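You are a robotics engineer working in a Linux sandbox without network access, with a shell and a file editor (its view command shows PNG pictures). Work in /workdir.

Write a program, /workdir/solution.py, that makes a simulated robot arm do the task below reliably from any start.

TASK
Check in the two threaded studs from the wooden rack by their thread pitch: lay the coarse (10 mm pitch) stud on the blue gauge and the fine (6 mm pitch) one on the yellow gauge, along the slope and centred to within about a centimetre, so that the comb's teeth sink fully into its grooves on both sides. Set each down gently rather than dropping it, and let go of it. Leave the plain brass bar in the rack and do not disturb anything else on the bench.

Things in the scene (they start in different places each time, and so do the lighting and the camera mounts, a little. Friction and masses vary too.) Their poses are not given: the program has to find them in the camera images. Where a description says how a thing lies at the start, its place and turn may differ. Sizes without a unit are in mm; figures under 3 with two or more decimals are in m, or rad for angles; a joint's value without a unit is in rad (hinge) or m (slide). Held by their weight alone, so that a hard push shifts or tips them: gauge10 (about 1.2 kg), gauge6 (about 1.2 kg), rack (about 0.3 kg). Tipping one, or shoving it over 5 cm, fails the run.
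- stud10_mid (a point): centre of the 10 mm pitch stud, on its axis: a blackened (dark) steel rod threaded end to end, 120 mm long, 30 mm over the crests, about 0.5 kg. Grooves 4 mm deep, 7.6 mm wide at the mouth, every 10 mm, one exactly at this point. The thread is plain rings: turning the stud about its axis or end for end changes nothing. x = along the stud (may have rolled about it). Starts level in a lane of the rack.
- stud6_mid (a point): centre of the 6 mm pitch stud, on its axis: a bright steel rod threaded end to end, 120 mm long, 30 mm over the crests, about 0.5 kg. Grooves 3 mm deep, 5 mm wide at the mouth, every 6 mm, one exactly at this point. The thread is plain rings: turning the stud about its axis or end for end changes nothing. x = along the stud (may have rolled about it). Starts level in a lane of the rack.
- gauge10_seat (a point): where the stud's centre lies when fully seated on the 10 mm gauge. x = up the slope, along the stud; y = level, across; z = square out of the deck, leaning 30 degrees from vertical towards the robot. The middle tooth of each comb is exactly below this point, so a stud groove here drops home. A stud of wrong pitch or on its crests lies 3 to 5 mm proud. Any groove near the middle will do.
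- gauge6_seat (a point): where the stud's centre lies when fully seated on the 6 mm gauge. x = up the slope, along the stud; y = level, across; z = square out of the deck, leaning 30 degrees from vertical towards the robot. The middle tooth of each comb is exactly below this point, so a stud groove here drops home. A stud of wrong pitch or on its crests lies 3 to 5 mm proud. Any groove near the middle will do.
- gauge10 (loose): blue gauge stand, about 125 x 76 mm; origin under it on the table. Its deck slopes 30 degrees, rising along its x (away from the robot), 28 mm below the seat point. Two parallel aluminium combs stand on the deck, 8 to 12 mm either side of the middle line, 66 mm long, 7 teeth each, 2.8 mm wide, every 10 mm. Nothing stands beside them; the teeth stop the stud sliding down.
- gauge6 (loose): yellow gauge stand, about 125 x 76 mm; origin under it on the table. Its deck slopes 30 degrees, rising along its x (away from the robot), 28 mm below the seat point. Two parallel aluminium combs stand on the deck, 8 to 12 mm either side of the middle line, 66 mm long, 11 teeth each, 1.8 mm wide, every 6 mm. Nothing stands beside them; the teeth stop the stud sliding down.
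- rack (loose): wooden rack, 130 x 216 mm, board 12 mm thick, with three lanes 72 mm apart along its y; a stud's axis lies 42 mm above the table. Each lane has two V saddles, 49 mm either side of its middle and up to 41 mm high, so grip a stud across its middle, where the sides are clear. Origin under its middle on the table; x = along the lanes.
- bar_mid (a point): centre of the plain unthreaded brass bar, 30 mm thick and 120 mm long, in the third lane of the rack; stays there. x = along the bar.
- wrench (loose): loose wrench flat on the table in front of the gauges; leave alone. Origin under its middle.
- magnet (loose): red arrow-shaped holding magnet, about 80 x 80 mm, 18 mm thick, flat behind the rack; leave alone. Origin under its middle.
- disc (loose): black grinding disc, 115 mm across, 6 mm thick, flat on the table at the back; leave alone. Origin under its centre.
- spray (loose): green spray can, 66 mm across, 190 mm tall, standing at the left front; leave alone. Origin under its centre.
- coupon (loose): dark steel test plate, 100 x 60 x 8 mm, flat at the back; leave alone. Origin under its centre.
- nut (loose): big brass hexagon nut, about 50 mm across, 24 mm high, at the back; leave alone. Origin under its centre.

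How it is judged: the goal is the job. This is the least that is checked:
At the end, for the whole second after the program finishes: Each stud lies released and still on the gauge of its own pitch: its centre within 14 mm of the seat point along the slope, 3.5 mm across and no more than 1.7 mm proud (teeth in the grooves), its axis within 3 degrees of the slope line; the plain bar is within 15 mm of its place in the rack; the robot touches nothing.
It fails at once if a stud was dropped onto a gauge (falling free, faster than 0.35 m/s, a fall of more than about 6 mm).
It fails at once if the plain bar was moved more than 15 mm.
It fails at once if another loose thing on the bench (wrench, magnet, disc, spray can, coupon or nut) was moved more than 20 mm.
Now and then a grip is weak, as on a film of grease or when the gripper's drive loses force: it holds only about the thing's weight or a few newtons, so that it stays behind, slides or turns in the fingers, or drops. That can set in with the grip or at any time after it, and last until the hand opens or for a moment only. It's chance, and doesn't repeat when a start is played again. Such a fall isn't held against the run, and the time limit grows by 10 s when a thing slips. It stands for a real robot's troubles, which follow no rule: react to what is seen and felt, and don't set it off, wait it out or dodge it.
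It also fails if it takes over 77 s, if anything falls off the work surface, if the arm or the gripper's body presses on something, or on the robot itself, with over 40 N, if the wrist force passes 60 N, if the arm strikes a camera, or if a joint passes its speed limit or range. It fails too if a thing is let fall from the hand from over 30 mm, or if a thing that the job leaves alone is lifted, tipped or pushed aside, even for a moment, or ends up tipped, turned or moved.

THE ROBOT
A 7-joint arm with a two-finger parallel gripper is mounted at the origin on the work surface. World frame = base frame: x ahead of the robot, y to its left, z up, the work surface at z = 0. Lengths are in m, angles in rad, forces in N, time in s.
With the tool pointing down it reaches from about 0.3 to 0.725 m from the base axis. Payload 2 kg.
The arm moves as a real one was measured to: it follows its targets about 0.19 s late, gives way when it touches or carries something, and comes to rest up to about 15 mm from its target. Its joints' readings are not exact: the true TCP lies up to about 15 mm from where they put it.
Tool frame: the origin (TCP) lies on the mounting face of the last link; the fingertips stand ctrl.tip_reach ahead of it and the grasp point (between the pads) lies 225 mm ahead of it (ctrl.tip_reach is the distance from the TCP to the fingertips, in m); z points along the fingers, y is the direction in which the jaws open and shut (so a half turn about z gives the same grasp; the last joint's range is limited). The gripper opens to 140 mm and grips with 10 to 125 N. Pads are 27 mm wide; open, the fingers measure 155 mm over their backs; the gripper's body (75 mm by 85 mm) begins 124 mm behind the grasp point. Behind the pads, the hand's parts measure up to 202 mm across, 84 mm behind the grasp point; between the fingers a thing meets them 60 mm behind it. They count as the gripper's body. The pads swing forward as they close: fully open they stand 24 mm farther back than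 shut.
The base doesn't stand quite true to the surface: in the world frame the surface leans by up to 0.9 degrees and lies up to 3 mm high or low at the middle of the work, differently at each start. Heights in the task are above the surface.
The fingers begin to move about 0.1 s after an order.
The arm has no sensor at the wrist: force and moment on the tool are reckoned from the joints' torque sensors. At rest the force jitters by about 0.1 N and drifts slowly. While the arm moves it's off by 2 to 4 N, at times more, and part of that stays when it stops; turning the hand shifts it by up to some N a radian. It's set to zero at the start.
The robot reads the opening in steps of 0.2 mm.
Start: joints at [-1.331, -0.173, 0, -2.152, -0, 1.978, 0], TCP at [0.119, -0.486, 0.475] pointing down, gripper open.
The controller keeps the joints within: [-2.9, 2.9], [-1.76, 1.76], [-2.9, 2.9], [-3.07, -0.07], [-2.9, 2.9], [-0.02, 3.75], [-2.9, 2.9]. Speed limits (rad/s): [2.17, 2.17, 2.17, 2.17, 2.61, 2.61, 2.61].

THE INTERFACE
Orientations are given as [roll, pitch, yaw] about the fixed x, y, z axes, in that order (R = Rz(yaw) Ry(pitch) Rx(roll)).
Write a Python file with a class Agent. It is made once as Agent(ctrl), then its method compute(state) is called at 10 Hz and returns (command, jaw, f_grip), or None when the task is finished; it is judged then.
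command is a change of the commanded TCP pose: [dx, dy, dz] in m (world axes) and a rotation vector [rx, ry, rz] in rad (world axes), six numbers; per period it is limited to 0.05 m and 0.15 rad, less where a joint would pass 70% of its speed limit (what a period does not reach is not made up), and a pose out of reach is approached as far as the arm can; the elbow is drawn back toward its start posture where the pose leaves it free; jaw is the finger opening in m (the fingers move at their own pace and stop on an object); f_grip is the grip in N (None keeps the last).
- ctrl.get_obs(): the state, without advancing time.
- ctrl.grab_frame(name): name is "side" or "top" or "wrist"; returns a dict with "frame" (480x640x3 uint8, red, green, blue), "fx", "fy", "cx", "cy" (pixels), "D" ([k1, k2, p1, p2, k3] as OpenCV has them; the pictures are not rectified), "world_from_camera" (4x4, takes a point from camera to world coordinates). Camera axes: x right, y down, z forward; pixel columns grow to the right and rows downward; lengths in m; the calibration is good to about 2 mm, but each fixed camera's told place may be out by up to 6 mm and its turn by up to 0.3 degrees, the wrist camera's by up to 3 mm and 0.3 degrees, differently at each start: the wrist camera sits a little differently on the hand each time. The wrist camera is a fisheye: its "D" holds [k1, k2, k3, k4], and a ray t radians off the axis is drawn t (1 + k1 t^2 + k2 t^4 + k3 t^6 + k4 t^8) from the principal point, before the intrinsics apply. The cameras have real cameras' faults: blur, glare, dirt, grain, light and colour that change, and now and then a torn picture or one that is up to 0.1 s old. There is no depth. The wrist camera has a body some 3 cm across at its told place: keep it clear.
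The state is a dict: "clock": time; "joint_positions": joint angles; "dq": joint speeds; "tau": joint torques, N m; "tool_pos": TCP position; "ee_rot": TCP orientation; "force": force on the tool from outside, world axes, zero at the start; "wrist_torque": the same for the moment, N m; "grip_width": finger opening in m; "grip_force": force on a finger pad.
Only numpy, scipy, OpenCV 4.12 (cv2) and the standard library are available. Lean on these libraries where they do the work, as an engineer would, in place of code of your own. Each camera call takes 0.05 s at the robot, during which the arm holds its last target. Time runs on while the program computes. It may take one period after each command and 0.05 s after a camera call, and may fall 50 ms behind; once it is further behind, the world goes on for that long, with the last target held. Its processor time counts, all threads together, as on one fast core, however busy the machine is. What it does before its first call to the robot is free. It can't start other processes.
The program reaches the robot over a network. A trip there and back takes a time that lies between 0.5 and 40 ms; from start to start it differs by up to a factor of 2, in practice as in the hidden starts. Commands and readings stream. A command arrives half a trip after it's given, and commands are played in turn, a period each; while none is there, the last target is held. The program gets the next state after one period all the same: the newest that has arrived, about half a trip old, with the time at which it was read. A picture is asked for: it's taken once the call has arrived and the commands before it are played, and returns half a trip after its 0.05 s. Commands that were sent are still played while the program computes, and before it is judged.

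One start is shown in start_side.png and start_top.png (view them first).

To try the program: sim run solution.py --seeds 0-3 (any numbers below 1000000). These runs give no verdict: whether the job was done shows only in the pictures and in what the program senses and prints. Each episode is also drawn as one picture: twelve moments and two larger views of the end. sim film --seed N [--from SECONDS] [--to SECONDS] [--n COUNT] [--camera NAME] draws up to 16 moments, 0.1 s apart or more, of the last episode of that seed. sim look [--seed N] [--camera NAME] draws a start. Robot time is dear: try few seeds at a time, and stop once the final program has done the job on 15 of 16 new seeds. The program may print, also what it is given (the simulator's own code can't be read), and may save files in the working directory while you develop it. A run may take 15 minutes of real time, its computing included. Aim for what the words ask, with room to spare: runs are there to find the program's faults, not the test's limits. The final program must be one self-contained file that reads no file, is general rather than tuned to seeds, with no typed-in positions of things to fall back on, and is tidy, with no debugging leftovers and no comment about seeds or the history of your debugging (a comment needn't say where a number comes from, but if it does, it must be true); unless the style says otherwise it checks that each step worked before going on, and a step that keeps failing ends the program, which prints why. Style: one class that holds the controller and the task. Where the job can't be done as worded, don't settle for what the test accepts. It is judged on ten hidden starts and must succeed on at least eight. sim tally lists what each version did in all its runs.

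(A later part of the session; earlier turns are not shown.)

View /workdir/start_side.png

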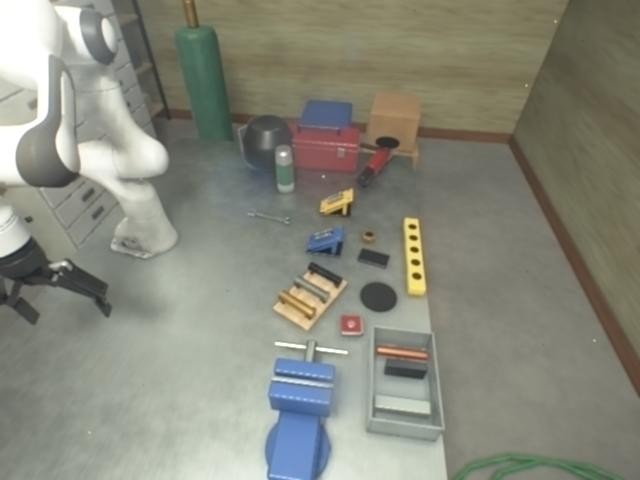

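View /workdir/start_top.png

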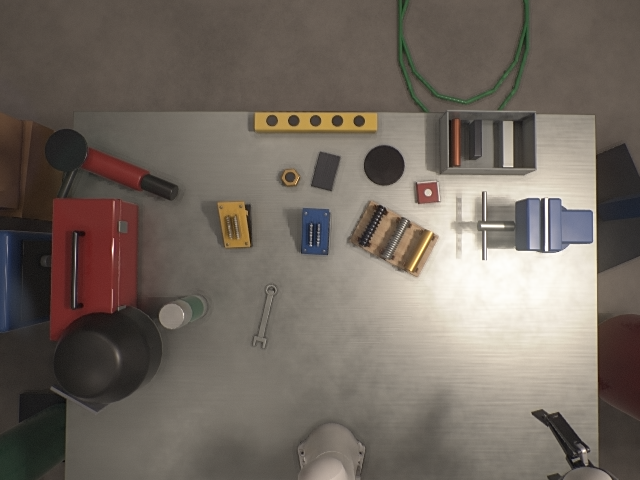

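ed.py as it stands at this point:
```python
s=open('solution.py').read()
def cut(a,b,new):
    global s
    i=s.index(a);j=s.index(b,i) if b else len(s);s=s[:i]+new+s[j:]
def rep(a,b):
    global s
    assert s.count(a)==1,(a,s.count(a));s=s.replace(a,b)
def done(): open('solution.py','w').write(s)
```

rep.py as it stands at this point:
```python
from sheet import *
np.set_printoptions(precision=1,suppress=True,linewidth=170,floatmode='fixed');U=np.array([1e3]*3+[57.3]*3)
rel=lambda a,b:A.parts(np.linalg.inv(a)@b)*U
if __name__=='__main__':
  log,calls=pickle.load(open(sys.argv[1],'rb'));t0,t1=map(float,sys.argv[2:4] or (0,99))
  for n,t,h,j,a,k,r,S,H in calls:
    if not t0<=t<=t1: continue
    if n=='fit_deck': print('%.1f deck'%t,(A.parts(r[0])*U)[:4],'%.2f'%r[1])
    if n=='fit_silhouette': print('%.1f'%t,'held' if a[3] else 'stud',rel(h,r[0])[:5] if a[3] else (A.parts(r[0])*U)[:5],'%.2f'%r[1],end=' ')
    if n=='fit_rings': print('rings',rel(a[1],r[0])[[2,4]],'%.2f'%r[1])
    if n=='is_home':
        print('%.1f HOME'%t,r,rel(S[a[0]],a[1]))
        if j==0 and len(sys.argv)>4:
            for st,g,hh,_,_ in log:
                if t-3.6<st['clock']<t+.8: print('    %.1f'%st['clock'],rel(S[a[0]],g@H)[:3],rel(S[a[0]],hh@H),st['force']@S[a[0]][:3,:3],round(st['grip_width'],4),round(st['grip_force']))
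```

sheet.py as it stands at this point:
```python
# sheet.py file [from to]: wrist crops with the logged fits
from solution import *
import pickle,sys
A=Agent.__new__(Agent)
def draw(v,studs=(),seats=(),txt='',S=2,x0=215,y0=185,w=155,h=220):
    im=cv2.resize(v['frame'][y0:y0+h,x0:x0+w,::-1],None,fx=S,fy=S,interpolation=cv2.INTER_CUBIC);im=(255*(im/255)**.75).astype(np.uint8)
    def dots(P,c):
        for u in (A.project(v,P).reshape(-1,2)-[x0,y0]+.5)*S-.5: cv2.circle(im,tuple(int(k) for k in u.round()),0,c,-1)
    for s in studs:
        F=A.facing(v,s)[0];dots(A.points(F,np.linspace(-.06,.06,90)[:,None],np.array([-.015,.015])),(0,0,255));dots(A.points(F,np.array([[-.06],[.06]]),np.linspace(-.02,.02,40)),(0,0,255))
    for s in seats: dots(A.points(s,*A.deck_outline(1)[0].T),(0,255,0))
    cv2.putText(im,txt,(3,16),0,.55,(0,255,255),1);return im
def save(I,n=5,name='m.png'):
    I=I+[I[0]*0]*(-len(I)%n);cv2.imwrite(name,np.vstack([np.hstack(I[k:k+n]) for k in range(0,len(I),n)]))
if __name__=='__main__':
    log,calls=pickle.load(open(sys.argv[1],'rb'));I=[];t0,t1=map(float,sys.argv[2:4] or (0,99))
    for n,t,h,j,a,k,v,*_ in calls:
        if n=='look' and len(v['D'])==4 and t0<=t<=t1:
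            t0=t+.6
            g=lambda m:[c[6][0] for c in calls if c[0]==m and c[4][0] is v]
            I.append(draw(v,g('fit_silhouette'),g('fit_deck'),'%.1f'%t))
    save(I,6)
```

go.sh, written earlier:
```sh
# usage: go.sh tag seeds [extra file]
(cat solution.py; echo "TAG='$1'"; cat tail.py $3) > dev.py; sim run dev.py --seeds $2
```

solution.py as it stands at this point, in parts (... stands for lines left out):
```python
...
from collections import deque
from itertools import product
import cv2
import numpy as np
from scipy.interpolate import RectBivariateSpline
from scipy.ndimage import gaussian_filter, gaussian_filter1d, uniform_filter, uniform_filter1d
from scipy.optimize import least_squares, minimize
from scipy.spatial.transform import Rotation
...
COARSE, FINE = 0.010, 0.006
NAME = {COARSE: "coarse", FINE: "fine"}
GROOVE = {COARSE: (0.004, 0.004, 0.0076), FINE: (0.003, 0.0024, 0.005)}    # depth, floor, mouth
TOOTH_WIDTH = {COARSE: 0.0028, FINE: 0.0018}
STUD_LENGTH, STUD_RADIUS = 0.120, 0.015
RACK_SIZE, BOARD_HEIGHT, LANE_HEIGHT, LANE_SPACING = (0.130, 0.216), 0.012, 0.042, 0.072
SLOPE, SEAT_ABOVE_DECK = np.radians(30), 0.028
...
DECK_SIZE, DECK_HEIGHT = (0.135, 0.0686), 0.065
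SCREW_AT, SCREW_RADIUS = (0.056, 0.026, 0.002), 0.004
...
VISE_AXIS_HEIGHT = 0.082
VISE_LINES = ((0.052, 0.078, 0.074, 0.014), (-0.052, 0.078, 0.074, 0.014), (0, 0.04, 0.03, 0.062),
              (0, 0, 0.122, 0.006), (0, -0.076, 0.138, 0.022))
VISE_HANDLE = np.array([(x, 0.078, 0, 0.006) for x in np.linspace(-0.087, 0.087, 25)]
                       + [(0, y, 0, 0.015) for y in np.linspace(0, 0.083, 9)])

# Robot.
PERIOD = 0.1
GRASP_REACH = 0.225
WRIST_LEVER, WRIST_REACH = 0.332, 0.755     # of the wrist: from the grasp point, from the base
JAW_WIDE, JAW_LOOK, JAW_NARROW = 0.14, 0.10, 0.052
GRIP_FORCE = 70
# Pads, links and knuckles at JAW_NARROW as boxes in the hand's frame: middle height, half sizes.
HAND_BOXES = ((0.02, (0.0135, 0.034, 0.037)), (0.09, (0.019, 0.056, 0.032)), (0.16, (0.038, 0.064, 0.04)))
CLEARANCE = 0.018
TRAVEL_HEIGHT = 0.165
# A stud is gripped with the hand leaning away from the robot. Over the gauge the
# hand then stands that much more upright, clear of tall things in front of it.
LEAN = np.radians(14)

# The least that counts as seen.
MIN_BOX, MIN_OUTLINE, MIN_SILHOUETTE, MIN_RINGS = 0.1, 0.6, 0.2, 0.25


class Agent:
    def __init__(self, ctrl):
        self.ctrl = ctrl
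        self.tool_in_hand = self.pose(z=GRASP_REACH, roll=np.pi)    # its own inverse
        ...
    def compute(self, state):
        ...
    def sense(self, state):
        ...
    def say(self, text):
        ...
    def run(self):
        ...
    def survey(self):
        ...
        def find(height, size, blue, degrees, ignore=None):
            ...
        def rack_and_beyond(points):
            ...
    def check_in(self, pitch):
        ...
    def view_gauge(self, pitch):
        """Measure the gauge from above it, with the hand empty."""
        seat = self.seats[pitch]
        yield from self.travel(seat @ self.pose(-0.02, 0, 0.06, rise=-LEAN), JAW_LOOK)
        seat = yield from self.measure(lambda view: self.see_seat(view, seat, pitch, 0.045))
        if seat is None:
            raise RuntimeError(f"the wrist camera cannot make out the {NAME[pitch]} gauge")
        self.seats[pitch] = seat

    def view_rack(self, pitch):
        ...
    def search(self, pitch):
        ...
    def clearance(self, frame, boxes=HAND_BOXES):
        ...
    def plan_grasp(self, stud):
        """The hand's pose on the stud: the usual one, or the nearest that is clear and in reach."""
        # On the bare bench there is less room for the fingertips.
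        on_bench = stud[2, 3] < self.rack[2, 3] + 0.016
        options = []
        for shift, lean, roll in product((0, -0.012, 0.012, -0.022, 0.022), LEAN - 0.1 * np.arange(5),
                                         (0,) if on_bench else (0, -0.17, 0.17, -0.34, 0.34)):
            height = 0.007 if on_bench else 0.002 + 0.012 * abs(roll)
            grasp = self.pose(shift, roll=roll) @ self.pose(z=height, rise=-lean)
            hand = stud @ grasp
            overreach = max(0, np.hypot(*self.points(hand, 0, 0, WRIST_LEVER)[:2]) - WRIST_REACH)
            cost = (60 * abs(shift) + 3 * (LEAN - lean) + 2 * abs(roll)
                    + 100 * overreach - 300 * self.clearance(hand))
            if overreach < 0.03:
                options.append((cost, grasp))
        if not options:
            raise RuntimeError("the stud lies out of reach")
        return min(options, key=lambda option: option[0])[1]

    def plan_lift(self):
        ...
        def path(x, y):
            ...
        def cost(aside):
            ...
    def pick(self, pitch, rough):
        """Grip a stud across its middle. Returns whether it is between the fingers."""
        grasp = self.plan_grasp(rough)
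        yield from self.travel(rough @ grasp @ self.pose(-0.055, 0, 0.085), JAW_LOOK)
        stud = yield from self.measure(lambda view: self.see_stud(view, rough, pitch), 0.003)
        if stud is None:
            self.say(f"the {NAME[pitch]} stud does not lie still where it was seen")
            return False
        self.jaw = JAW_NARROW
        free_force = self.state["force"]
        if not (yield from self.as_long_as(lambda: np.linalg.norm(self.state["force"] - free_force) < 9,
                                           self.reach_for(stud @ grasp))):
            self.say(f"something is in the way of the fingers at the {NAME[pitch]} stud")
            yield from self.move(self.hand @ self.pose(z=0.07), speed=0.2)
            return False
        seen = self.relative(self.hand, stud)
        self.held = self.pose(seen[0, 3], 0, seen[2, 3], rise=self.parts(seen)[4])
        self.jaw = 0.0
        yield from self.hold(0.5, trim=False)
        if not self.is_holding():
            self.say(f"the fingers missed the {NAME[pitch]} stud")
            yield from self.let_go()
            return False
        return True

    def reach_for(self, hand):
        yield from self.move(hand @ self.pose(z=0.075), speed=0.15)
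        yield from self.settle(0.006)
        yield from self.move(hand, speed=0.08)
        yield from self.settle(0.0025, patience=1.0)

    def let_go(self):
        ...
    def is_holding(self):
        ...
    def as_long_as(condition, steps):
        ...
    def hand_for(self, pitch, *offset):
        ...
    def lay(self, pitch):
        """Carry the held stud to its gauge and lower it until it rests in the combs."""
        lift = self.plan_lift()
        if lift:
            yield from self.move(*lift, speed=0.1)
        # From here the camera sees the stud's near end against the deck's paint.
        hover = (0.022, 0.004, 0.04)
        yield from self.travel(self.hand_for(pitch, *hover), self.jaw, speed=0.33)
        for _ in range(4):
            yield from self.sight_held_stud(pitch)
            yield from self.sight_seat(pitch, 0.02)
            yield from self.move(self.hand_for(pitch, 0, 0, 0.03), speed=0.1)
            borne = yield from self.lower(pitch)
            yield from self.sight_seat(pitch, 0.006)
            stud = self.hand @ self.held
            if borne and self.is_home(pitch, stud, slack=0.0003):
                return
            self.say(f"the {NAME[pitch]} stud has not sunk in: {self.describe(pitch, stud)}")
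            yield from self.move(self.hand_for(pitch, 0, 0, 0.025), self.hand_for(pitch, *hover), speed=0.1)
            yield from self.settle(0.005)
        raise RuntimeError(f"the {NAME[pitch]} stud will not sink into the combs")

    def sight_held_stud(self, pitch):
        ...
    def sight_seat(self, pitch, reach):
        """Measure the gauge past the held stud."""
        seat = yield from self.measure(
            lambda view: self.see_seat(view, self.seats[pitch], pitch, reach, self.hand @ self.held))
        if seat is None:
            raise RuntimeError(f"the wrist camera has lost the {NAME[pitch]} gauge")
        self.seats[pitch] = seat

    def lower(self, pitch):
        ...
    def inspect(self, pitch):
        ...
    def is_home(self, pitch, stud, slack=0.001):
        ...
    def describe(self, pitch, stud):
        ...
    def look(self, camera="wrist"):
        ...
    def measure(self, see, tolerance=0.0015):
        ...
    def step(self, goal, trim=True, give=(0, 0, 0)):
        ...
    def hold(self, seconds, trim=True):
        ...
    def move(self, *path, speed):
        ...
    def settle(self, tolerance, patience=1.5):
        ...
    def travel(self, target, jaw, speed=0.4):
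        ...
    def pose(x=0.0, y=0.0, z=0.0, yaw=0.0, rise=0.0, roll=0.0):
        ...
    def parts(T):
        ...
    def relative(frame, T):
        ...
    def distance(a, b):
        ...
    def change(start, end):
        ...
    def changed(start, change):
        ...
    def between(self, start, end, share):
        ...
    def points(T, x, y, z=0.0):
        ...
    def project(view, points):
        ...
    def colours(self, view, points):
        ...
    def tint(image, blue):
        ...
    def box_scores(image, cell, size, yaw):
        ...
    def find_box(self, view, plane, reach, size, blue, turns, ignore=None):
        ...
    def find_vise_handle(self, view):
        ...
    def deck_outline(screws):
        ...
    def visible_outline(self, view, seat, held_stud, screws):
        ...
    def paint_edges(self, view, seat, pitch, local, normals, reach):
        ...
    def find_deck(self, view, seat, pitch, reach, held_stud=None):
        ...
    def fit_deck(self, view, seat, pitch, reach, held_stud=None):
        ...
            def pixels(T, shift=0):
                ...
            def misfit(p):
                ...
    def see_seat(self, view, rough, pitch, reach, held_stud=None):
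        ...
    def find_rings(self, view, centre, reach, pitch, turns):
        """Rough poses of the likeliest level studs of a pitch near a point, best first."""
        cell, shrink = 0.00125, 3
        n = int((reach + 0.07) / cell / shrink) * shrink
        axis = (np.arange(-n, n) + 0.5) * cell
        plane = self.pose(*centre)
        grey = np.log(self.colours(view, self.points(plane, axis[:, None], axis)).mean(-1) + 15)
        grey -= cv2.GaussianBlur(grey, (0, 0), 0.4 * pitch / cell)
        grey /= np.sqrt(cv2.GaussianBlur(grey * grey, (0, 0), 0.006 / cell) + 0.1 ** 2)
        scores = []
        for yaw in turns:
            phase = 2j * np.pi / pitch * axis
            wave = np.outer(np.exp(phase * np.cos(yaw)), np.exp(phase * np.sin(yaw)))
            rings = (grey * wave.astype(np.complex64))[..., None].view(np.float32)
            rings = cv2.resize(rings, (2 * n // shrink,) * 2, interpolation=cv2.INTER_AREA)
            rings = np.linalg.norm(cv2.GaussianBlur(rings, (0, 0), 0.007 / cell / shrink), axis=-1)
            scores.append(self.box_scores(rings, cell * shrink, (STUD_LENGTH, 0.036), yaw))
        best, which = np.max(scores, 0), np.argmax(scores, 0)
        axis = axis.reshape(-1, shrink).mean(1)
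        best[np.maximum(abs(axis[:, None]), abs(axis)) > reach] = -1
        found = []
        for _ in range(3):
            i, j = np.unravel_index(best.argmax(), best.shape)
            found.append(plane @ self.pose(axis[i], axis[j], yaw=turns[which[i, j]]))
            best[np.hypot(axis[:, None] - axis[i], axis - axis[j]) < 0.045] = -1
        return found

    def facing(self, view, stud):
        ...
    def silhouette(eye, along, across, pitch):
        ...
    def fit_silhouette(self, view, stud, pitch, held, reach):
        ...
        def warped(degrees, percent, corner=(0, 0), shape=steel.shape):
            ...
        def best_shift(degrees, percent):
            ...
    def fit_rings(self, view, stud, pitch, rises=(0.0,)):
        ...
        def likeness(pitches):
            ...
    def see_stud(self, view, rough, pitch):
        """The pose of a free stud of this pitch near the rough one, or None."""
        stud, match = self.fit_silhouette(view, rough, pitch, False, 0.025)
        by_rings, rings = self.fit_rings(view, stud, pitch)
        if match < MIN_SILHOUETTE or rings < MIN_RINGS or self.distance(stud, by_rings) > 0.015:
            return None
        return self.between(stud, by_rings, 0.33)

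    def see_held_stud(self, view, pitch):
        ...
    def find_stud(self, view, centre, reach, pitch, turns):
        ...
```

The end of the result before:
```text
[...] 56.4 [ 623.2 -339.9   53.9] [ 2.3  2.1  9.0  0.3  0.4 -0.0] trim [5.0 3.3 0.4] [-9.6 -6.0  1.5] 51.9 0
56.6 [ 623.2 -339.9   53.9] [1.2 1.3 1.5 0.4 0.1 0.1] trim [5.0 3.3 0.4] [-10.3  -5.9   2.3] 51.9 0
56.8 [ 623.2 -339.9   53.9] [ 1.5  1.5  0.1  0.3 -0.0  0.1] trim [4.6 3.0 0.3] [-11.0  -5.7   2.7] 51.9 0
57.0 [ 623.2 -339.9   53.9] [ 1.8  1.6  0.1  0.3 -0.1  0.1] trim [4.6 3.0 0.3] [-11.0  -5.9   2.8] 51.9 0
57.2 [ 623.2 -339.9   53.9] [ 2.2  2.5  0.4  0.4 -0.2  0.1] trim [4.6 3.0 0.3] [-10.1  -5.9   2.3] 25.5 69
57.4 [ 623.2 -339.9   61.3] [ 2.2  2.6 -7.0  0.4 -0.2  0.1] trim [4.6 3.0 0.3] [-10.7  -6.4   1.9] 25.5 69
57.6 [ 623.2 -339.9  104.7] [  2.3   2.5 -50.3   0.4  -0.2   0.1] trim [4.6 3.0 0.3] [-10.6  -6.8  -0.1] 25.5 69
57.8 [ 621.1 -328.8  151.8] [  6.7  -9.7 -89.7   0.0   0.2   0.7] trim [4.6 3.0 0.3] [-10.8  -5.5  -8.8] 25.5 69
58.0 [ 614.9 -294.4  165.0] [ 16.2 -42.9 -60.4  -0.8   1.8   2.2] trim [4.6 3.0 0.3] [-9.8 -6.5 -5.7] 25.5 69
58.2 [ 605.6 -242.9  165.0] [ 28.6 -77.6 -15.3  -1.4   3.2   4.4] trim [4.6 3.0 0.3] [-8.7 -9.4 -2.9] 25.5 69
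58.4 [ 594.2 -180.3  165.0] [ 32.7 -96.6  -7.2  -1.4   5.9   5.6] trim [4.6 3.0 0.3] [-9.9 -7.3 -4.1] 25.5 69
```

```bash
cd /workdir; python3 - <<'E'
from ed import *
rep("0.007 if on_bench else 0.002 + 0.012 * abs(roll)","0.007 if on_bench else 0.018 * abs(roll) - 0.001")
rep("by_rings, 0.33)","by_rings, 0.6)")
rep("GRIP_FORCE = 70","GRIP_FORCE = 50")
rep("settle(0.0025, patience=1.0)","settle(0.004, patience=1.0)")
rep('''        self.jaw = 0.0
        yield from self.hold(0.5, trim=False)
''','''        for self.jaw in (0.04, 0.035, 0.031, 0.027, 0.0):
            yield self.step(self.goal, trim=False)
        yield from self.hold(0.2, trim=False)
''')
done()
E
bash go.sh d 8-11; bash go.sh d 54-54
```

```text
seed 8: ran (51.86 s, 0.13 s of it while the program computed)
  peaks (forces smoothed over 0.04 s; joint_speed as a share of its limit): {'wrist_N': 7.19, 'joint_speed': 0.54}
  printed:
     25.5 s: the fine stud lies -1.4 mm along, 0.3 mm across, -1.5 mm above and 0.3 degrees off the seat
     50.5 s: the coarse stud lies -1.9 mm along, 0.8 mm across, -1.9 mm above and -0.4 degrees off the seat
     50.5 s: both studs are checked in
    d/r_d_1799219326549530.pkl
seed 9: ran (28.91 s, 0.1 s of it while the program computed)
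  peaks (forces smoothed over 0.04 s; joint_speed as a share of its limit): {'wrist_N': 10.65, 'joint_speed': 0.62}
  printed:
     27.6 s: giving up: the wrist camera has lost the coarse gauge
    d/r_d_1799219326557368.pkl
seed 10: ran (48.66 s, 0.38 s of it while the program computed)
  peaks (forces smoothed over 0.04 s; joint_speed as a share of its limit): {'wrist_N': 6.88, 'joint_speed': 0.45}
  printed:
     24.9 s: the fine stud lies -1.3 mm along, -0.4 mm across, -1.4 mm above and -1.0 degrees off the seat
     47.4 s: the coarse stud lies -1.6 mm along, -0.4 mm across, -2.8 mm above and 0.2 degrees off the seat
     47.4 s: both studs are checked in
    d/r_d_1799219326688820.pkl
seed 11: ran (45.58 s, 2.84 s of it while the program computed)
  peaks (forces smoothed over 0.04 s; joint_speed as a share of its limit): {'wrist_N': 7.22, 'joint_speed': 0.59}
  printed:
     44.0 s: giving up: the fine stud is nowhere to be seen
    d/r_d_1799219326797749.pkl
seed 8 drawn, picture: /workdir/pics/film_11_8.png
seed 9 drawn, picture: /workdir/pics/film_11_9.png
seed 10 drawn, picture: /workdir/pics/film_11_10.png
seed 11 drawn, picture: /workdir/pics/film_11_11.png
4 run
seed 54: stopped at 56.26 s: the program stopped with an error, or used up its computing time (56.26 s, 1.32 s of it while the program computed)
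  peaks (forces smoothed over 0.04 s; joint_speed as a share of its limit): {'wrist_N': 7.33, 'joint_speed': 0.51}
  printed:
    Traceback (most recent call last):
      File "/workdir/dev.py", line 816, in compute
        if r is None or st['clock']>76.8: _p.dump((s._log,s._calls),open(s._name,'wb'))
                                          ~~~~~~~^^^^^^^^^^^^^^^^^^^^^^^^^^^^^^^^^^^^^^
    OSError: [Errno 27] File too large
     25.2 s: the coarse stud lies -2.3 mm along, 0.3 mm across, -0.8 mm above and -0.6 degrees off the seat
     56.3 s: the fine stud lies -1.2 mm along, 0.0 mm across, -0.9 mm above and -1.5 degrees off the seat
     56.3 s: both studs are checked in
seed 54 drawn, picture: /workdir/pics/film_12_54.png
1 run
```

```bash
cd /workdir; ls -la d; python3 rep.py d/r_d_1799219326557368.pkl; python3 rep.py d/r_d_1799219326797749.pkl; python3 sheet.py d/r_d_1799219326557368.pkl; mv m.png m2.png; python3 sheet.py d/r_d_1799219326797749.pkl 0 30
```

View /workdir/m2.png

View /workdir/m.png

```text
total 397752
drwxr-xr-x 2 agent agent     4096 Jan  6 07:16 .
drwxr-xr-x 4 agent agent     4096 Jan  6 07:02 ..
-rw-r--r-- 1 agent agent  7513139 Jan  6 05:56 p1_1799214967312.pkl
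-rw-r--r-- 1 agent agent  7513139 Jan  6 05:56 p1_1799214967906.pkl
-rw-r--r-- 1 agent agent 18005426 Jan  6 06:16 r_a_1799215967404247.pkl
-rw-r--r-- 1 agent agent 39323459 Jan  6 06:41 r_b_1799217350938413.pkl
-rw-r--r-- 1 agent agent 64278484 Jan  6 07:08 r_c_1799218972671909.pkl
-rw-r--r-- 1 agent agent 58568821 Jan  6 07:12 r_d_1799219326549530.pkl
-rw-r--r-- 1 agent agent 32531670 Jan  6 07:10 r_d_1799219326557368.pkl
-rw-r--r-- 1 agent agent 59456821 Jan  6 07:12 r_d_1799219326688820.pkl
-rw-r--r-- 1 agent agent 47435305 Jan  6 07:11 r_d_1799219326797749.pkl
-rw-r--r-- 1 agent agent 67108864 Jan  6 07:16 r_d_1799219558629597.pkl
-rw-r--r-- 1 agent agent  2766618 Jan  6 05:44 start_1799214257114.pkl
-rw-r--r-- 1 agent agent  2766618 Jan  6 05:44 start_1799214257170.pkl
4.6 deck [565.9 364.3  86.7   9.4] 0.94
4.8 deck [565.8 364.3  86.8   9.4] 0.94
8.7 stud [ 533.2 -396.5   48.9  -45.0   -0.0] 0.61 rings [ 3.7 -0.0] 0.42
8.9 stud [ 533.3 -396.3   49.5  -45.1   -0.0] 0.59 rings [ 2.5 -0.0] 0.40
10.6 stud [ 535.1 -393.5   52.5  -43.7   -0.0] 0.48 rings [ 2.2 -0.0] 0.39
10.7 stud [ 535.0 -393.2   52.9  -43.6   -0.0] 0.48 rings [ 2.2 -0.0] 0.38
21.6 held [ 8.9  1.1 -5.5 -0.0 -3.2] 0.65 rings [-1.0  3.0] 0.33
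21.7 held [ 9.4  1.1 -7.0 -0.0 -3.2] 0.61 rings [0.7 3.0] 0.33
21.9 deck [560.4 367.6  84.5   9.8] 0.90
22.1 deck [560.3 367.6  84.6   9.7] 0.88
23.0 deck [564.3 367.8  89.5  12.1] 0.41
23.4 deck [562.3 367.8  82.2  11.5] 0.41
23.8 deck [560.9 367.7  83.6  11.0] 0.45
24.1 deck [565.0 369.4  84.4   8.3] 0.51
24.5 deck [566.0 369.1  80.5   9.4] 0.55
24.9 deck [559.1 364.9  85.5  16.6] 0.47
25.2 deck [555.2 363.6  91.4  17.6] 0.44
25.6 deck [557.8 369.9  78.6   4.8] 0.36
25.9 deck [560.4 376.6  84.6   8.4] 0.38
26.3 deck [567.0 371.3  82.4  25.9] 0.39
26.7 deck [549.5 363.3  95.6   9.4] 0.22
26.9 deck [555.1 365.0  85.9  13.6] 0.39
27.1 deck [552.8 368.1  83.7  15.6] 0.52
27.3 deck [569.4 374.8  82.3   3.9] 0.39
27.4 deck [557.4 368.9  77.9  10.2] 0.37
4.3 deck [518.3 354.8  82.5  -4.9] 0.89
4.4 deck [518.3 354.8  82.5  -4.8] 0.90
8.2 stud [ 517.5 -348.9   59.4  -20.8   -0.0] 0.21 rings [-35.8  -0.0] 0.01
8.2 stud [ 507.5 -347.4   17.7  -21.4   -0.0] 0.30 rings [-34.0  -0.0] 0.13
8.2 stud [ 465.8 -372.4   41.0  -13.6   -0.0] 0.12 rings [-38.0  -0.0] 0.12
8.5 stud [ 454.9 -378.3   43.0  -25.7   -0.0] 0.09 rings [-37.6  -0.0] 0.14
8.5 stud [ 517.5 -349.0   58.5  -21.2   -0.0] 0.22 rings [-35.8  -0.0] 0.02
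8.5 stud [ 499.3 -342.3   42.1  -21.8   -0.0] 0.16 rings [-37.7  -0.0] 0.12
8.9 stud [ 518.1 -349.2   59.0  -20.7   -0.0] 0.22 rings [-35.7  -0.0] 0.02
8.9 stud [ 499.1 -342.6   41.7  -21.7   -0.0] 0.18 rings [-37.8  -0.0] 0.11
8.9 stud [ 455.1 -378.1   42.2  -24.9   -0.0] 0.10 rings [-37.7  -0.0] 0.13
9.2 stud [ 518.0 -348.8   58.4  -20.1   -0.0] 0.24 rings [-35.8  -0.0] -0.01
9.2 stud [ 531.9 -279.1   47.2  -20.5   -0.0] 0.43 rings [-5.0 -0.0] 0.56
9.5 stud [ 518.4 -349.0   60.2  -19.0   -0.0] 0.25 rings [-35.6  -0.0] -0.01
9.5 stud [ 507.0 -348.3   19.0  -23.5   -0.0] 0.31 rings [-35.1  -0.0] 0.07
9.5 stud [ 438.4 -370.9   40.5  -25.2   -0.0] 0.12 rings [-37.9  -0.0] 0.15
9.8 stud [ 506.9 -348.4   17.8  -24.1   -0.0] 0.29 rings [-32.5  -0.0] 0.05
9.8 stud [ 518.2 -349.5   57.0  -18.8   -0.0] 0.25 rings [-36.0  -0.0] 0.01
9.8 stud [ 455.0 -378.4   42.0  -24.5   -0.0] 0.10 rings [-37.8  -0.0] 0.13
10.1 stud [ 518.1 -349.3   57.6  -19.3   -0.0] 0.26 rings [-35.9  -0.0] 0.03
10.1 stud [ 499.4 -341.9   40.6  -19.8   -0.0] 0.16 rings [-37.9  -0.0] 0.12
10.1 stud [ 438.4 -371.8   39.4  -23.2   -0.0] 0.11 rings [-38.1  -0.0] 0.15
12.6 stud [ 536.6 -274.5   31.7  -21.1   -0.0] 0.44 rings [13.5 -0.0] 0.61
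14.4 stud [ 533.3 -277.0   48.2  -21.0   -0.0] 0.40 rings [-4.8 -0.0] 0.57
14.5 stud [ 533.4 -277.1   48.4  -20.3   -0.0] 0.37 rings [-6.0 -0.0] 0.54
22.2 held [-3.9  1.7 -5.4 -0.0 14.2] 0.86 rings [1.4 3.0] 0.47
22.4 held [-4.0  1.7 -5.5 -0.0 14.2] 0.86 rings [1.4 3.0] 0.46
22.5 deck [520.7 355.3  80.3  -4.8] 0.98
22.7 deck [520.7 355.3  80.6  -4.8] 0.99
23.6 deck [520.1 355.6  80.5  -4.5] 0.98
24.0 deck [520.0 355.3  80.0  -4.9] 1.00
24.4 deck [520.0 355.4  79.9  -4.7] 1.00
24.7 deck [519.6 355.6  80.5  -4.5] 1.00
25.1 deck [519.4 355.5  79.6  -4.7] 0.97
25.4 deck [519.3 355.4  79.9  -4.7] 1.00
25.8 deck [519.3 355.4  80.0  -4.6] 0.97
26.1 deck [519.3 355.3  79.5  -4.8] 0.96
26.5 deck [518.8 355.5  80.5  -4.7] 1.00
26.9 deck [518.8 355.3  80.0  -4.7] 0.93
27.2 deck [518.8 355.2  80.2  -4.9] 0.95
27.5 deck [518.9 355.2  79.9  -4.8] 0.95
27.7 deck [518.8 355.3  80.2  -4.8] 0.95
27.8 HOME True [-0.7 -0.1 -1.8  0.1 -0.1 -0.0]
30.3 deck [518.5 356.4  83.2  -5.1] 0.97
30.5 deck [518.6 356.4  83.2  -5.2] 0.95
30.7 stud [516.8 356.4  82.6  -5.0  30.0] 0.68 rings [-3.3 -0.0] 0.21
30.8 stud [516.9 356.3  82.6  -5.1  30.0] 0.67 rings [-3.3 -0.0] 0.19
31.0 stud [516.8 356.3  82.7  -5.0  30.0] 0.67 rings [-4.3 -0.0] 0.21
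31.2 stud [516.8 356.4  82.6  -5.0  30.0] 0.68 rings [-4.3 -0.0] 0.21
33.6 stud [536.9 348.8  66.8  -6.4  -0.0] 0.40 rings [ 9.7 -0.0] 0.01
33.6 stud [544.8 347.9   5.5  14.2  -0.0] 0.16 rings [43.6 -0.0] -0.12
33.6 stud [610.9 341.1  28.0  -1.1  -0.0] 0.20 rings [-15.0  -0.0] 0.06
35.2 stud [536.9 369.3  -3.2  -3.4  -0.0] 0.16 rings [26.8 -0.0] 0.23
35.2 stud [545.1 362.4  25.8  10.5  -0.0] 0.21 rings [-1.4 -0.0] 0.12
35.2 stud [382.2 411.5  44.4 -30.1  -0.0] 0.13 rings [18.2 -0.0] 0.02
37.6 stud [548.2 287.3  14.0  -1.8  -0.0] 0.19 rings [39.6 -0.0] 0.01
37.6 stud [527.2 157.8 -23.5 -10.0  -0.0] 0.35 rings [45.3 -0.0] 0.06
37.6 stud [125.9  27.5 -35.0  18.7  -0.0] 0.18 rings [-29.0  -0.0] 0.04
39.8 stud [802.7 202.2  26.6  -1.1  -0.0] 0.20 rings [41.4 -0.0] 0.01
39.8 stud [509.0 154.8  50.0  -1.4  -0.0] 0.28 rings [37.3 -0.0] 0.07
39.8 stud [518.7 122.2  26.7 -37.7  -0.0] 0.16 rings [41.4 -0.0] 0.01
41.7 stud [ 512.8 -353.0   21.3  -18.5   -0.0] 0.20 rings [-39.1  -0.0] 0.29
41.7 stud [ 499.1 -349.4   23.0  -22.4   -0.0] 0.13 rings [-41.7  -0.0] 0.29
41.7 stud [ 667.2 -182.8  -19.5  -95.7   -0.0] 0.20 rings [-46.8  -0.0] 0.04
44.0 stud [ 518.9 -351.2   18.3  -21.0   -0.0] 0.36 rings [-27.9  -0.0] -0.02
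44.0 stud [ 503.0 -344.3   23.4  -21.0   -0.0] 0.24 rings [-33.0  -0.0] 0.04
44.0 stud [ 556.8 -363.0   33.0  -16.6   -0.0] 0.23 rings [-40.1  -0.0] -0.08
```

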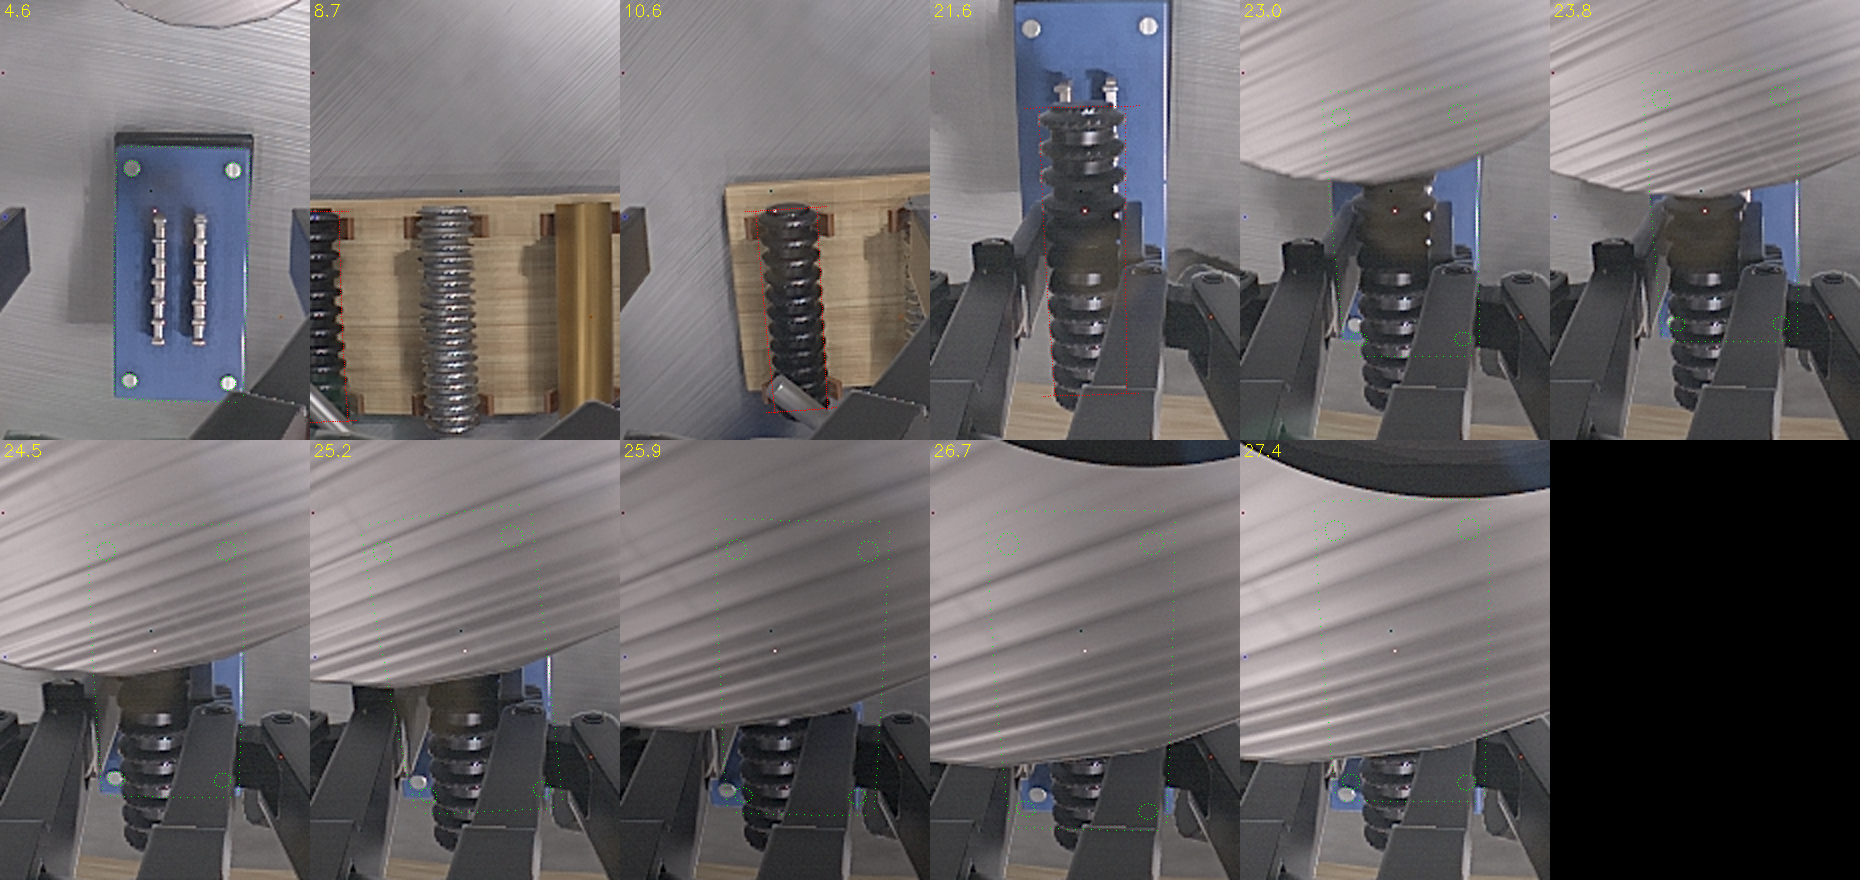

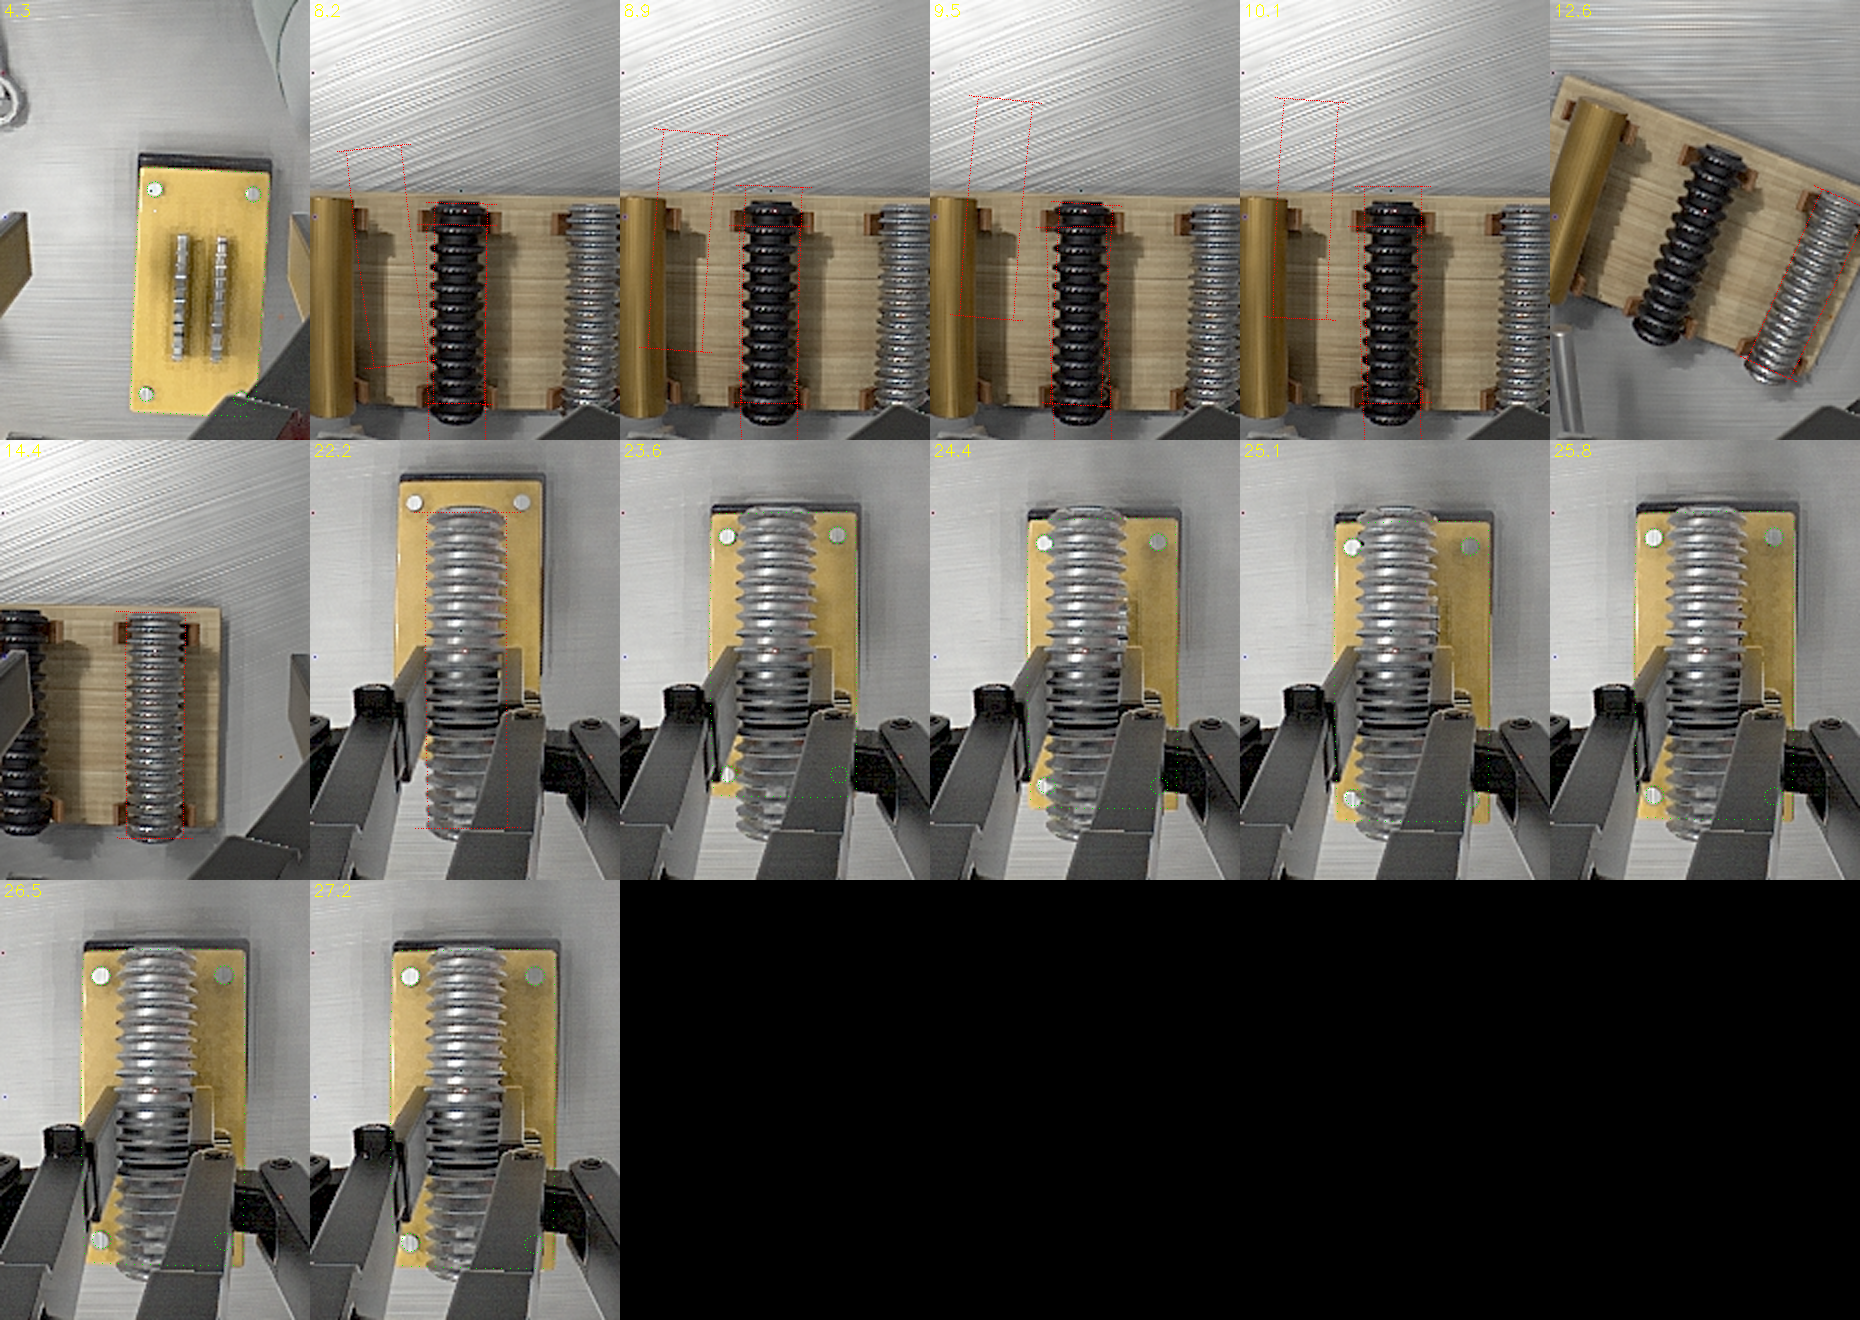

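```bash
cd /workdir; rm d/r_d_1799219558629597.pkl; python3 - <<'E'
from ed import *
rep("LEAN = np.radians(14)","LEAN = np.radians(16)")
rep("hover = (0.022,","hover = (0.026,")
rep('''            cost = (60 * abs(shift) + 3 * (LEAN - lean) + 2 * abs(roll)
                    + 100 * overreach - 300 * self.clearance(hand))''','''            cost = (40 * abs(shift) + 12 * (LEAN - lean) + abs(roll) + 100 * overreach
                    + 14 * (1 - self.clearance(hand) / CLEARANCE) ** 2)''')
cut("        grey -= cv2.GaussianBlur(grey, (0, 0), 0.4 * pitch","        best, which =",'''        grey = cv2.GaussianBlur(grey, (0, 0), 0.1 * pitch / cell)

        def unlikeness(yaw, distance):
            half = distance / cell / 2 * np.array([np.sin(yaw), np.cos(yaw)])
            a, b = (cv2.getRectSubPix(grey, grey.shape, tuple(n - 0.5 + d)) for d in (half, -half))
            return cv2.blur(abs(a - b), (6, 6))[1::shrink, 1::shrink]

        scores = []
        for yaw in turns:
            # A thread looks the same one pitch on, and different half a pitch on.
            same, other = unlikeness(yaw, pitch), unlikeness(yaw, pitch / 2)
            rings = np.maximum(0, (other - same) / (other + same + 0.1))
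            scores.append(self.box_scores(rings, cell * shrink, (STUD_LENGTH, 0.036), yaw))
''')
rep("if match < MIN_SILHOUETTE or rings < MIN_RINGS or self.distance(stud, by_rings) > 0.015:","if rings < MIN_RINGS or match + rings < MIN_STUD or self.distance(stud, by_rings) > 0.02:")
rep("MIN_SILHOUETTE, MIN_RINGS = 0.1, 0.6, 0.2, 0.25","MIN_SILHOUETTE, MIN_RINGS, MIN_STUD = 0.1, 0.65, 0.3, 0.1, 0.6")
rep('''            yield from self.sight_seat(pitch, 0.02)
''','''            if not (yield from self.sight_seat(pitch, 0.02)):
                raise RuntimeError(f"the wrist camera has lost the {NAME[pitch]} gauge")
''')
rep('''"""Measure the gauge past the held stud."""''','''"""Measure the gauge past the held stud. Returns whether it could be seen."""''')
rep('''        if seat is None:
            raise RuntimeError(f"the wrist camera has lost the {NAME[pitch]} gauge")
        self.seats[pitch] = seat
''','''        if seat is not None:
            self.seats[pitch] = seat
        return seat is not None
''')
done()
t=open('tail.py').read().replace("_p.dump((s._log,s._calls),open(s._name,'wb'))","\n                b=_p.dumps((s._log,s._calls))\n                for i in range(0,len(b),60000000): open(s._name+'.%d'%(i//60000000),'wb').write(b[i:i+60000000])").replace(" or st['clock']>76.8"," or 76.7<st['clock']<76.85");open('tail.py','w').write(t)
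E
echo 'for f in d/*.pkl.0; do cat ${f%.0}.? > ${f%.0}; rm ${f%.0}.?; done' >> go.sh
cat > t10.py <<'E'
from rep import *
import glob,time
for n in sorted(glob.glob('d/r_[bcd]_*')):
    log,calls=pickle.load(open(n,'rb'));last=0
    for c in calls:
        if c[0]=='look' and c[3]==.14 and c[1]>last+1.5 and c[2][1,3]<0:
            last=c[1];h=c[2]
            for p in(COARSE,FINE):
                t=time.process_time();C=A.find_rings(c[6],[h[0,3],h[1,3],.03],.22,p,np.radians(np.arange(-90,90,9)));t=time.process_time()-t
                print(n[-10:],'%.1f'%c[1],p,[A.see_stud(c[6],r,p) is not None for r in C],(A.parts(C[0])*U)[[0,1,3]],round(t,2))
E
OMP_NUM_THREADS=1 python3 t10.py
cat > drop.py <<'E'

_B=Agent
class Agent(_B):
    _n=0;_k=0
    def compute(s,st):
        r=super().compute(st)
        if r and s._k<3:
            if r[1]==0 or s._k: s._n+=1
            if s._n>8+int(abs(s.rack[0,3])*1e5)%4*7:
                if not s._k: print('DROP at',st['clock'],s.hand[:3,3]*1e3)
                s._k+=1;return r[0],0.034,r[2]
        return r
E
bash go.sh e 12-15 drop.py
```

```text
938413.pkl 8.6 0.01 [True, True, True] [ 628.3 -344.3   18.0] 0.15
938413.pkl 8.6 0.006 [True, False, False] [ 587.0 -194.3   18.0] 0.14
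938413.pkl 33.2 0.01 [True, True, True] [ 631.3 -342.3   18.0] 0.14
938413.pkl 33.2 0.006 [False, False, False] [ 447.5 -361.1  -90.0] 0.14
938413.pkl 44.1 0.01 [True, True, True] [ 612.9 -351.5   18.0] 0.14
938413.pkl 44.1 0.006 [False, False, False] [ 616.6 -355.2    9.0] 0.11
671909.pkl 8.6 0.01 [True, True, True] [ 627.9 -344.3   18.0] 0.12
671909.pkl 8.6 0.006 [True, False, True] [ 586.7 -194.3   18.0] 0.1
671909.pkl 17.9 0.01 [False, False, False] [ 572.4 -368.0   18.0] 0.11
671909.pkl 17.9 0.006 [True, True, False] [ 591.2 -195.5    9.0] 0.1
671909.pkl 26.5 0.01 [True, False, False] [ 573.4 -369.3   18.0] 0.1
671909.pkl 26.5 0.006 [True, False, True] [ 592.2 -196.8    9.0] 0.1
671909.pkl 51.2 0.01 [True, True, True] [ 627.1 -344.2   18.0] 0.11
671909.pkl 51.2 0.006 [False, False, False] [ 447.1 -359.2  -90.0] 0.14
549530.pkl 7.5 0.01 [True, True, True] [ 490.7 -416.1  -27.0] 0.14
549530.pkl 7.5 0.006 [True, True, True] [ 528.2 -348.6  -36.0] 0.09
549530.pkl 31.2 0.01 [True, True, True] [ 487.2 -414.2  -27.0] 0.12
549530.pkl 31.2 0.006 [False, False, False] [ 494.7 -410.5  -45.0] 0.11
557368.pkl 8.7 0.01 [True, True, False] [ 536.1 -405.3  -45.0] 0.15
557368.pkl 8.7 0.006 [True, False, False] [ 588.6 -349.0  -45.0] 0.14
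688820.pkl 6.8 0.01 [False, False, True] [ 592.2 -160.6    9.0] 0.14
688820.pkl 6.8 0.006 [True, False, True] [569.7 -85.6   9.0] 0.13
688820.pkl 30.1 0.01 [True, False, False] [ 589.0 -161.9    9.0] 0.13
688820.pkl 30.1 0.006 [False, False, False] [ 581.5 -154.4    9.0] 0.12
797749.pkl 8.2 0.01 [True, True, True] [ 511.1 -348.0  -18.0] 0.09
797749.pkl 8.2 0.006 [True, True, False] [ 533.6 -276.8  -18.0] 0.12
797749.pkl 9.8 0.01 [True, True, False] [ 514.6 -349.6  -18.0] 0.09
797749.pkl 9.8 0.006 [True, True, False] [ 529.6 -274.6  -18.0] 0.09
797749.pkl 12.6 0.01 [True, True, True] [ 523.4 -349.6  -18.0] 0.09
797749.pkl 12.6 0.006 [False, True, True] [ 545.9 -278.4  -18.0] 0.09
797749.pkl 39.8 0.01 [False, False, False] [848.8 -15.1   9.0] 0.11
797749.pkl 39.8 0.006 [False, False, False] [458.8 161.2  -9.0] 0.1
797749.pkl 41.7 0.01 [True, True, True] [ 504.4 -348.4  -18.0] 0.14
797749.pkl 41.7 0.006 [False, False, False] [ 508.2 -359.7  -18.0] 0.1
797749.pkl 44.0 0.01 [False, False, False] [ 523.6 -349.5  -18.0] 0.09
797749.pkl 44.0 0.006 [False, False, False] [ 294.9 -342.0    9.0] 0.1
seed 12: ran (61.82 s, 0.23 s of it while the program computed)
  peaks (forces smoothed over 0.04 s; joint_speed as a share of its limit): {'wrist_N': 7.86, 'joint_speed': 0.68}
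  printed:
    DROP at 15.6667 [ 611.0 -307.3   86.7]
     16.3 s: the coarse stud slipped out of the fingers
     36.8 s: the coarse stud lies -2.6 mm along, -0.4 mm across, -1.4 mm above and 0.1 degrees off the seat
     60.5 s: the fine stud lies -2.1 mm along, 0.6 mm across, -1.0 mm above and 0.3 degrees off the seat
     60.5 s: both studs are checked in
    d/r_e_1799219839165349.pkl
seed 13: ran (43.58 s, 0.44 s of it while the program computed)
  peaks (forces smoothed over 0.04 s; joint_speed as a share of its limit): {'wrist_N': 12.78, 'joint_speed': 0.66}
  printed:
    DROP at 15.0583 [547.4 -75.0 155.4]
     15.6 s: the coarse stud slipped out of the fingers
     21.4 s: something is in the way of the fingers at the coarse stud
     28.3 s: something is in the way of the fingers at the coarse stud
     34.9 s: something is in the way of the fingers at the coarse stud
     41.5 s: something is in the way of the fingers at the coarse stud
     42.3 s: giving up: the coarse stud is not on its gauge after five tries
    d/r_e_1799219839154642.pkl
seed 14: ran (63.98 s, 0.18 s of it while the program computed)
  peaks (forces smoothed over 0.04 s; joint_speed as a share of its limit): {'wrist_N': 8.11, 'joint_speed': 0.4}
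  printed:
    DROP at 15.35 [590.5 195.5 155.2]
     15.8 s: the coarse stud slipped out of the fingers
     39.4 s: the coarse stud lies -2.7 mm along, 0.6 mm across, -1.5 mm above and -0.1 degrees off the seat
     62.7 s: the fine stud lies -1.9 mm along, 1.0 mm across, -0.5 mm above and 0.2 degrees off the seat
     62.7 s: both studs are checked in
    d/r_e_1799219839398312.pkl
seed 15: ran (67.94 s, 0.31 s of it while the program computed)
  peaks (forces smoothed over 0.04 s; joint_speed as a share of its limit): {'wrist_N': 8.2, 'joint_speed': 0.49}
  printed:
     14.4 s: the fine stud slipped out of the fingers
    DROP at 21.9667 [ 469.8 -312.9   44.5]
     34.9 s: the fine stud lies -2.2 mm along, -0.2 mm across, 0.5 mm above and 0.1 degrees off the seat
     46.8 s: the coarse stud slipped out of the fingers
     66.6 s: the coarse stud lies -2.2 mm along, -0.2 mm across, -1.6 mm above and -0.4 degrees off the seat
     66.6 s: both studs are checked in
    d/r_e_1799219839550035.pkl
seed 12 drawn, picture: /workdir/pics/film_16_12.png
seed 13 drawn, picture: /workdir/pics/film_16_13.png
seed 14 drawn, picture: /workdir/pics/film_16_14.png
seed 15 drawn, picture: /workdir/pics/film_16_15.png
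4 run
```

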